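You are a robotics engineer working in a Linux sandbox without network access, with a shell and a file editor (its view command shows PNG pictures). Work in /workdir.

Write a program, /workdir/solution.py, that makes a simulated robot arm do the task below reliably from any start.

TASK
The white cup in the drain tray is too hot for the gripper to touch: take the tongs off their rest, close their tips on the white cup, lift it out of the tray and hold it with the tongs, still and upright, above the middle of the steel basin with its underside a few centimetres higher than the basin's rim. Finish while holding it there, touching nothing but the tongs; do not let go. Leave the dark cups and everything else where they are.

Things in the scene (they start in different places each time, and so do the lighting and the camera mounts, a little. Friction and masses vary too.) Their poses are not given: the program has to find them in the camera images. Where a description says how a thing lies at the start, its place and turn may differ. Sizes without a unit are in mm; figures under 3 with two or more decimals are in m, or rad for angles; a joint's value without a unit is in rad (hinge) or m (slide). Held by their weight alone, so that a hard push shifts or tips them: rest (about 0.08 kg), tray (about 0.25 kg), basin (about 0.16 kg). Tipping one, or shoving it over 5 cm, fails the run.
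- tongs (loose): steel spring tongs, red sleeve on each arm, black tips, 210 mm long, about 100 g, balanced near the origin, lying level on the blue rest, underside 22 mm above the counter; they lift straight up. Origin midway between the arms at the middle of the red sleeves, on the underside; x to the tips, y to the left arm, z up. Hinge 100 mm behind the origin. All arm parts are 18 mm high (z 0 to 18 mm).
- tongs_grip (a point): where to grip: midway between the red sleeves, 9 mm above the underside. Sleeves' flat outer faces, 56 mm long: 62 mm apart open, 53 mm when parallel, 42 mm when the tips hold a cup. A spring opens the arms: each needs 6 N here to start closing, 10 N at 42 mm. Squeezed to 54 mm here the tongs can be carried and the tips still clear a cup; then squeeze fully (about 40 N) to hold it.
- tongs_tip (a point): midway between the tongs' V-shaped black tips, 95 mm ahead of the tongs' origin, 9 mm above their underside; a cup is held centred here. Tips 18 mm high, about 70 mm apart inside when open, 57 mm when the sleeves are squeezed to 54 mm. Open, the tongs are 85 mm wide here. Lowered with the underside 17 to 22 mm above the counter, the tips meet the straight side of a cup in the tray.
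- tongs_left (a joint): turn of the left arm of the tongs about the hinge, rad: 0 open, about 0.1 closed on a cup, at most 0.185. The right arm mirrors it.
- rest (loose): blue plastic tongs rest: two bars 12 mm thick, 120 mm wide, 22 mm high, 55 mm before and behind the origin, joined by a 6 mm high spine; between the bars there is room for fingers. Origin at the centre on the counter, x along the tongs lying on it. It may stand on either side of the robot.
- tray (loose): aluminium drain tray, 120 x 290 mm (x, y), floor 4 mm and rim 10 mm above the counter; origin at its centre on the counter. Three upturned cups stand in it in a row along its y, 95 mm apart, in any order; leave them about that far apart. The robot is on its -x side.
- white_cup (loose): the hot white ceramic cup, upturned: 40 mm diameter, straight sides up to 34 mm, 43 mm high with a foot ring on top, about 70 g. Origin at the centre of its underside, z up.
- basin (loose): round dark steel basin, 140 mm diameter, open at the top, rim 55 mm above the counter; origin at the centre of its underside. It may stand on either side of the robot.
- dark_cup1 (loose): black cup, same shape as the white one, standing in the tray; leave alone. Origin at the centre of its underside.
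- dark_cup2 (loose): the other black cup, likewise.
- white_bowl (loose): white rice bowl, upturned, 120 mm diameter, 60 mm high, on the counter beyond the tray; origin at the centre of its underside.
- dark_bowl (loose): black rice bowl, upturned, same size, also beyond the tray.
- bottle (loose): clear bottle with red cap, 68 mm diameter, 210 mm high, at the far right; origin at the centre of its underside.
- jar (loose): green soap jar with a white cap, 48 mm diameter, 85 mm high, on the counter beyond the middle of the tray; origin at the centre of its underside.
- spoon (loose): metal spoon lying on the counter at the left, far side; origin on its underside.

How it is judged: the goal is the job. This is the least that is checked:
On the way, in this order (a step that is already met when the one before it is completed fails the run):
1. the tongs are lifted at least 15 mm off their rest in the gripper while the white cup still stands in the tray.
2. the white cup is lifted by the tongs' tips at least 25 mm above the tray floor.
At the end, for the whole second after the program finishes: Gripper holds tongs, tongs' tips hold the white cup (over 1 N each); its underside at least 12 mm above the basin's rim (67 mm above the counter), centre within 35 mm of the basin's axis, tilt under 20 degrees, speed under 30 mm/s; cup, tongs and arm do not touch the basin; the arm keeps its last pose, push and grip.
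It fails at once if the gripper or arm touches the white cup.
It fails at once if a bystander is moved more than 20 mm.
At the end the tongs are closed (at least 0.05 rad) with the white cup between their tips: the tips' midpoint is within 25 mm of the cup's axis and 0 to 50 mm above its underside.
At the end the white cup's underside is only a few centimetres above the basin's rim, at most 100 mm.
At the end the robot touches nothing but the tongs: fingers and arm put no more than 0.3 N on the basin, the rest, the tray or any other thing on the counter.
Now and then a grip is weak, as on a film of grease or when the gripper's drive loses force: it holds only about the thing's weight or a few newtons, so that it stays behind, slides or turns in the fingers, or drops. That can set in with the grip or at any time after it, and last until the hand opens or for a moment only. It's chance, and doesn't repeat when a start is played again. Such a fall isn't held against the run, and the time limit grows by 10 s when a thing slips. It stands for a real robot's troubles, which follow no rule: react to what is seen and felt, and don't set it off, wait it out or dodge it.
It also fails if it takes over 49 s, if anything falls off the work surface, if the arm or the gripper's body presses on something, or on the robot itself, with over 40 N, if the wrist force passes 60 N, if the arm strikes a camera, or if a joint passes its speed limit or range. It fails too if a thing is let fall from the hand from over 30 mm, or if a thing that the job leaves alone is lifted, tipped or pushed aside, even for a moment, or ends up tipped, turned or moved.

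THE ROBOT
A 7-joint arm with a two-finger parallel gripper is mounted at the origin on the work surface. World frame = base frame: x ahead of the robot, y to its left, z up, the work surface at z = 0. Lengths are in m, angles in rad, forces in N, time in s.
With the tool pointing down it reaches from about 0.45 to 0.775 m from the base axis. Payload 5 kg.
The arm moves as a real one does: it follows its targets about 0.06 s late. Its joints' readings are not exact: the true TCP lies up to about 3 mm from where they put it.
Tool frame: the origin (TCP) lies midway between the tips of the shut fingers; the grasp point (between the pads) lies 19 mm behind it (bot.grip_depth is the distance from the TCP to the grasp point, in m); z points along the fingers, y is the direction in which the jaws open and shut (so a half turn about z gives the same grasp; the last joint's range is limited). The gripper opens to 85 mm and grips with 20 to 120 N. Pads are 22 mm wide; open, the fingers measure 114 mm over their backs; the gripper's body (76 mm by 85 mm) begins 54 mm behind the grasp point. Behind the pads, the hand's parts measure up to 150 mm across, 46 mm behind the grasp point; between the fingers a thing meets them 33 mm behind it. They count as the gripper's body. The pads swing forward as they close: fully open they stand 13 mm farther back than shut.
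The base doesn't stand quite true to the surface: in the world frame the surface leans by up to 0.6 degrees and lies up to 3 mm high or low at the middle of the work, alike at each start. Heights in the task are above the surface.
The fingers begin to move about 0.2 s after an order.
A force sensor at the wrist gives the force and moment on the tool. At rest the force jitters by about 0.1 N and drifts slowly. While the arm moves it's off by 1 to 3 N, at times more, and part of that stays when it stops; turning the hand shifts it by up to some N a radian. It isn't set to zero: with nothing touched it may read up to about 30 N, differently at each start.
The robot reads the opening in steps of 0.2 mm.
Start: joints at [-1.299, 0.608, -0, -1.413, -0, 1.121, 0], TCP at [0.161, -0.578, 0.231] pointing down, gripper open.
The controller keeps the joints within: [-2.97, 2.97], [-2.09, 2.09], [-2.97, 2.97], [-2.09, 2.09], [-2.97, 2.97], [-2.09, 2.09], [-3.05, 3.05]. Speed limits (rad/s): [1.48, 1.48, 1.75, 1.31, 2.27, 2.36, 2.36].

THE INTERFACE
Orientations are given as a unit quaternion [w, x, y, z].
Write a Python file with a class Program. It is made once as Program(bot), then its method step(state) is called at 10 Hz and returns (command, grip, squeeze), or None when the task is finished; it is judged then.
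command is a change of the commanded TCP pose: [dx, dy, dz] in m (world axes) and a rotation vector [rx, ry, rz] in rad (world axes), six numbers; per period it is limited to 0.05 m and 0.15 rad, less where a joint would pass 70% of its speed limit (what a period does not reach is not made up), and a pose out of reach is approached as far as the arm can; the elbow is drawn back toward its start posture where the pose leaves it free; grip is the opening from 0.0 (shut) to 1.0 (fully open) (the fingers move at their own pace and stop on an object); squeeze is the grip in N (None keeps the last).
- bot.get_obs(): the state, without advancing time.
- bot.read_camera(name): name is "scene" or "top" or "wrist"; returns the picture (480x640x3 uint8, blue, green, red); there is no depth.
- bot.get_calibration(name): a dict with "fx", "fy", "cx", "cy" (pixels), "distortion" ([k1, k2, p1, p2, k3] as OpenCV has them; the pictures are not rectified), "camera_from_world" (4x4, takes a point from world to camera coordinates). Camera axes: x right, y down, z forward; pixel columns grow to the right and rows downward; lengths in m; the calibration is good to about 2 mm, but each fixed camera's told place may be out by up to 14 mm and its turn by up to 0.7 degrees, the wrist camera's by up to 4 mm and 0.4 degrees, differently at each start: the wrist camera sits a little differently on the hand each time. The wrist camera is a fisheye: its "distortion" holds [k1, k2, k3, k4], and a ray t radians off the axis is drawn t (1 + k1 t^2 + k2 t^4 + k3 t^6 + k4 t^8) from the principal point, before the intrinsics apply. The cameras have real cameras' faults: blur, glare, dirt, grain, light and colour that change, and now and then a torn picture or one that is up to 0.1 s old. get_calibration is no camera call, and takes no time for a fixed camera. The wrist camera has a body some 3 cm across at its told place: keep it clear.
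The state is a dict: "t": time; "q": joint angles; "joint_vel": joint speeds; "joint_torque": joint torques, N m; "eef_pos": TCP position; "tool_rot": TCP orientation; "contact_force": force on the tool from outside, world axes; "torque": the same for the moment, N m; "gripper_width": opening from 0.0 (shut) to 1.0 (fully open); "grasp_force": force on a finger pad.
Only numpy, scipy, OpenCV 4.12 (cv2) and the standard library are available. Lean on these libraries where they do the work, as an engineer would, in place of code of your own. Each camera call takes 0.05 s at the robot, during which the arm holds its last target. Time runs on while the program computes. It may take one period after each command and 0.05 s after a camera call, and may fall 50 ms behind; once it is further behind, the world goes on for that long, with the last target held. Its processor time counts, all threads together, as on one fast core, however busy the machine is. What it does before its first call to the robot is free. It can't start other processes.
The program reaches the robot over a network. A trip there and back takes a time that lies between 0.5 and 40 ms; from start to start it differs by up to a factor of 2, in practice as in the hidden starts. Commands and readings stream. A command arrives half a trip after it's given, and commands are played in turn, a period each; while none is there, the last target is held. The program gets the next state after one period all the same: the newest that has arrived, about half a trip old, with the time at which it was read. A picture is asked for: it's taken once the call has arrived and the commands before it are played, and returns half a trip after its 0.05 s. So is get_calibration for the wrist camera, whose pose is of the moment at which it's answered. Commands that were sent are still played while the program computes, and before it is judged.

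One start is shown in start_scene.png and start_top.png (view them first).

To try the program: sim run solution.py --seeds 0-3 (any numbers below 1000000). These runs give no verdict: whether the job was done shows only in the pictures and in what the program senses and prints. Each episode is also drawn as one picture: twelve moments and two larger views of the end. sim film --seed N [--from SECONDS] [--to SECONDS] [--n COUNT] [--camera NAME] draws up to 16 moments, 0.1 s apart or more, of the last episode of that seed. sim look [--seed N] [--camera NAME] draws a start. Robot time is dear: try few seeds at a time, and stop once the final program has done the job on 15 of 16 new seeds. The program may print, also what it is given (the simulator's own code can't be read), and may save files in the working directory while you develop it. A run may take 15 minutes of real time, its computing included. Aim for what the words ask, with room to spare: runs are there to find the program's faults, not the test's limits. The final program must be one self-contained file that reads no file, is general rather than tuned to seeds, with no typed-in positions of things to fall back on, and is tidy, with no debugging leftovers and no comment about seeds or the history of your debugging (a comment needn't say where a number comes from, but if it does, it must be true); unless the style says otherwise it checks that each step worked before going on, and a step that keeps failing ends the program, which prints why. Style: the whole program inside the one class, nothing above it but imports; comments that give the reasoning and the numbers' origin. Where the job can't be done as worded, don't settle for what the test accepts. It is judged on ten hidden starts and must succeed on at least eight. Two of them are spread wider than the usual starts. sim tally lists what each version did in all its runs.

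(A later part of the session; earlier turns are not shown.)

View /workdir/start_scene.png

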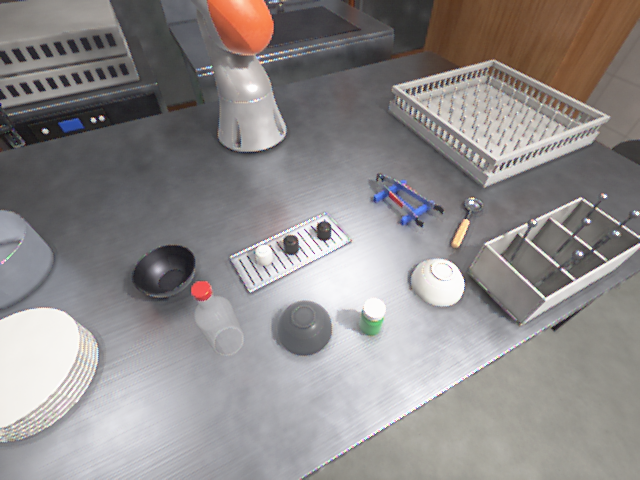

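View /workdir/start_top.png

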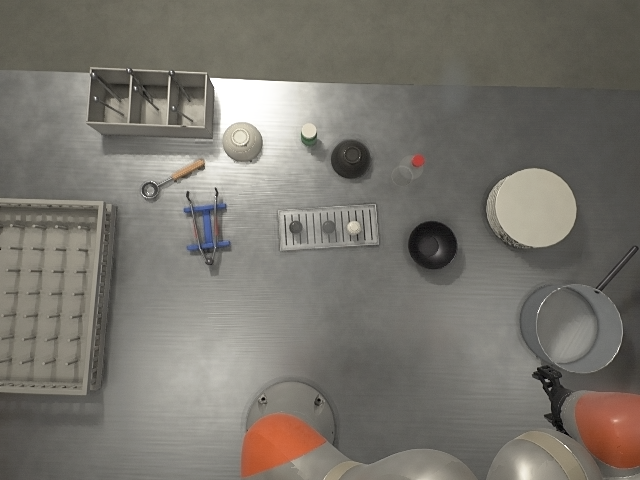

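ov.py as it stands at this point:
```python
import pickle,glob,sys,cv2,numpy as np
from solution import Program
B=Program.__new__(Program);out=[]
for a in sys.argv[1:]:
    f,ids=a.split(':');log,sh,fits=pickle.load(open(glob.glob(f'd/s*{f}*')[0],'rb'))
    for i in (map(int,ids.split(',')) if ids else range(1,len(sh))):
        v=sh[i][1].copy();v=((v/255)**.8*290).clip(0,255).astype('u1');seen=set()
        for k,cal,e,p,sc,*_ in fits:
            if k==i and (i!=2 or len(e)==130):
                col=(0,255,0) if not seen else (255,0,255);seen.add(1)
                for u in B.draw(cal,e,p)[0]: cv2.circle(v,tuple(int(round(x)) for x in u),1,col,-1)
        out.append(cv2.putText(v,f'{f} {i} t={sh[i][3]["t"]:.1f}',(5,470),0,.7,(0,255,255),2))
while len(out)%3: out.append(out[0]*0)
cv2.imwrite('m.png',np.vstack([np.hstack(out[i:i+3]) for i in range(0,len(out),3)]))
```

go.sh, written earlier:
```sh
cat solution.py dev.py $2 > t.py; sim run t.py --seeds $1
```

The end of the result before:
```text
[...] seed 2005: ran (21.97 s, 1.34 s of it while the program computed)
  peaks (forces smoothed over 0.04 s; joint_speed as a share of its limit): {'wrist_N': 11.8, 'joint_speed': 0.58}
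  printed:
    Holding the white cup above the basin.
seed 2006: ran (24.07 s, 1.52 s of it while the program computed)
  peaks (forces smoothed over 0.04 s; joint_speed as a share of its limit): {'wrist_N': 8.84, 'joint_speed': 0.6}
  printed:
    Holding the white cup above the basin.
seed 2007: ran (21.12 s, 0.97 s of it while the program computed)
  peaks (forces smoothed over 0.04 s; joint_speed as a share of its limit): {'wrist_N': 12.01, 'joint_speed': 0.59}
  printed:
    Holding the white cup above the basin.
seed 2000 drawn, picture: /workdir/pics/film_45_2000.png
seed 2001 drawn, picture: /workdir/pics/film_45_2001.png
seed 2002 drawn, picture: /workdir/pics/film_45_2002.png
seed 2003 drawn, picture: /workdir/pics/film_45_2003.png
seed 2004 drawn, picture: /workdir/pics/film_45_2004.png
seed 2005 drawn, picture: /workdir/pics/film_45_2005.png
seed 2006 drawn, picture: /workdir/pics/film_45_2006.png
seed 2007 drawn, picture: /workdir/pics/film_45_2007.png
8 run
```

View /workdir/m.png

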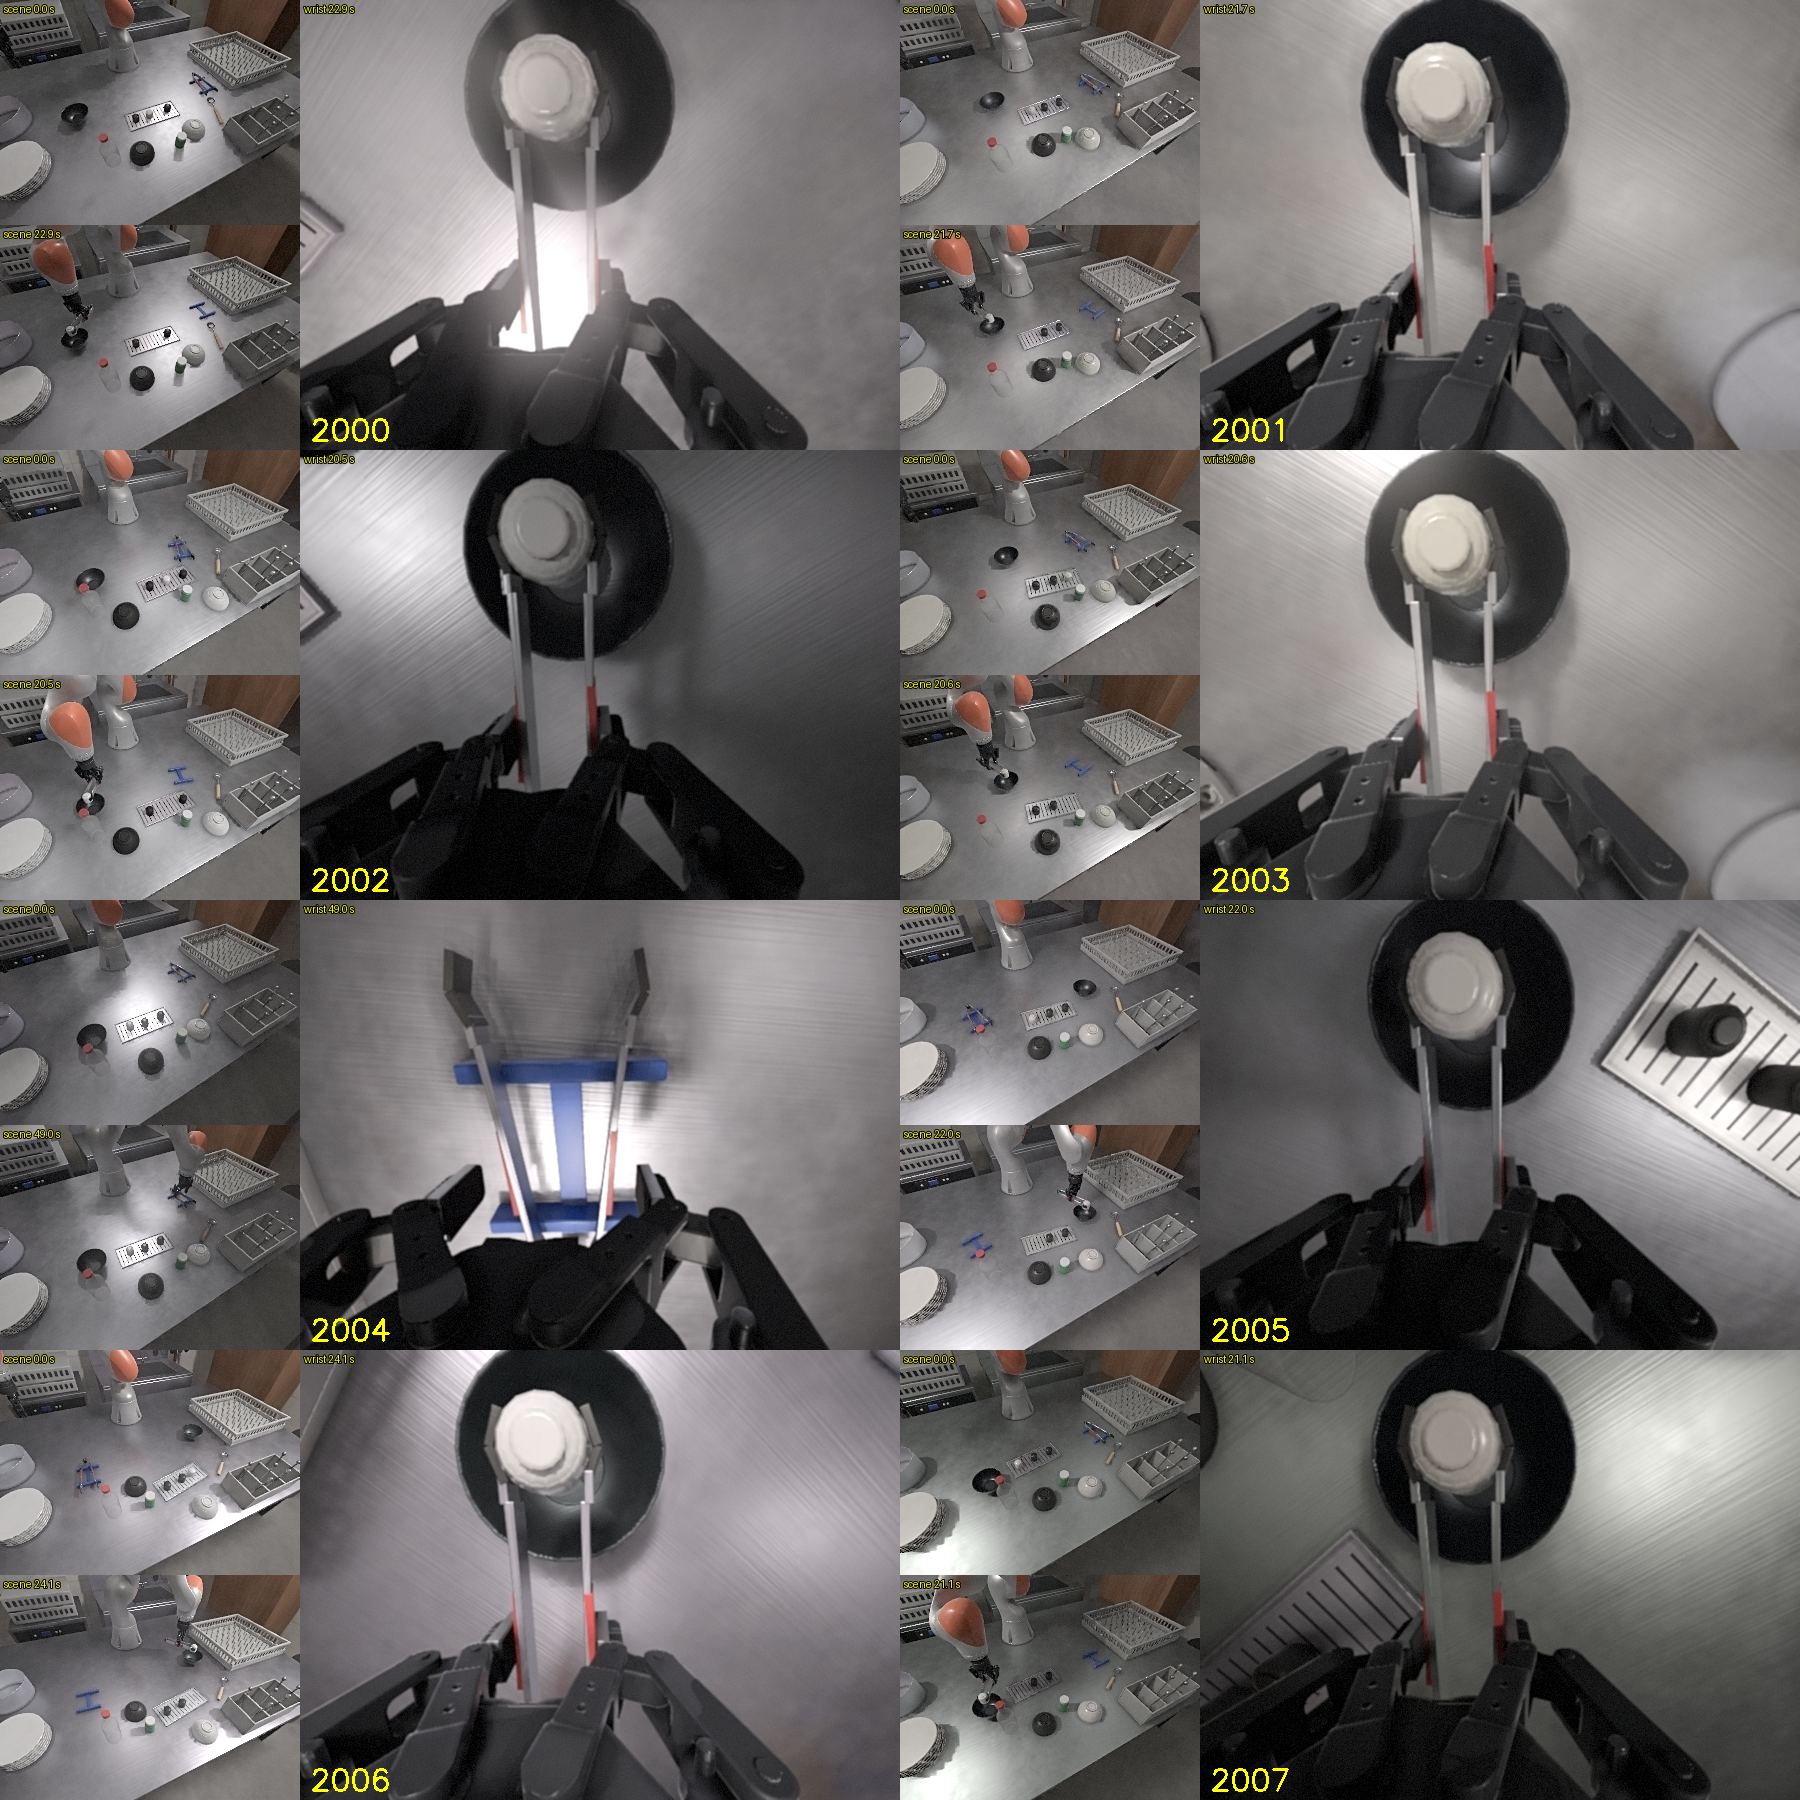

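```bash
cd /workdir; cat > stop.py <<'E'

_D=Program
class Program(_D):
    def recover(s):
        raise s.Stuck('test stop')
        yield
E
bash go.sh 2004 stop.py; f=$(ls d/s* | tail -1 | cut -c10-17); python3 ov.py $f:3,4,5,6,7,8
```

View /workdir/m.png

```text
seed 2004: ran (15.27 s, 1.05 s of it while the program computed)
  peaks (forces smoothed over 0.04 s; joint_speed as a share of its limit): {'wrist_N': 13.26, 'joint_speed': 0.6}
  printed:
    layout [([0.381, 0.333, 0.105], 1.02), ([0.63, -0.072, -0.105], 0.99), ([0.597, -0.333], 1.1), ([0.747, -0.342], 0.62)]
      2.4 #1 n72/1 0.78 [1.0, 0.2, -1.1] w85.0 f0.0
      2.4 #1 n60/1 0.80 [595.5, -334.6, 46.2] w85.0 f0.0
      3.7 #2 n130/3 0.83 [628.0, -74.2, -1.7, -4.3] w85.0 f0.0
       cup [ 612.  -149.8   -1.7] 0.63 5.75
       cup [632.2 -74.5  -1.7] 0.54 4.73
       cup [633.1  21.   -1.7] 0.5 4.75
       cup [ 612.  -149.8   -1.7] 0.68 5.81
      7.0 #4 n108/13 0.60 [378.1, 332.5, 24.7, 4.8, -0.1, -0.1] w85.0 f0.0
      8.0 #5 n108/13 0.55 [377.9, 332.0, 25.0, 4.7, -0.3, -0.4] w85.0 f0.0
      8.0 #5 n108/132 0.46 [379.3, 333.1, 22.0, 7.0, 6.5, 9.4] w85.0 f0.0
     11.3 #6 n108/5 0.53 [-1.0, 0.1, 11.8, 0.1, -0.3, -0.2] w54.2 f7.1
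     11.3 #6 n108/130 0.53 [-1.1, 0.1, 11.8, 0.1, -0.4, -0.2] w54.2 f7.1
     13.9 #7 n108/5 0.30 [-1.2, 0.3, 11.2, 0.1, -0.9, -0.2] w54.2 f7.1
     13.9 #7 n108/130 0.41 [-2.2, 0.1, 10.2, 0.9, -8.1, -0.3] w54.2 f7.1
    At 13.9 s the tongs moved in the fingers; starting again from the tongs.
    Giving up: test stop.
    d/s1799221810.340.pkl
seed 2004 drawn, picture: /workdir/pics/film_46_2004.png
1 run
Traceback (most recent call last):
  File "/workdir/ov.py", line 7, in <module>
    v=sh[i][1].copy();v=((v/255)**.8*290).clip(0,255).astype('u1');seen=set()
      ~~^^^
IndexError: list index out of range
```

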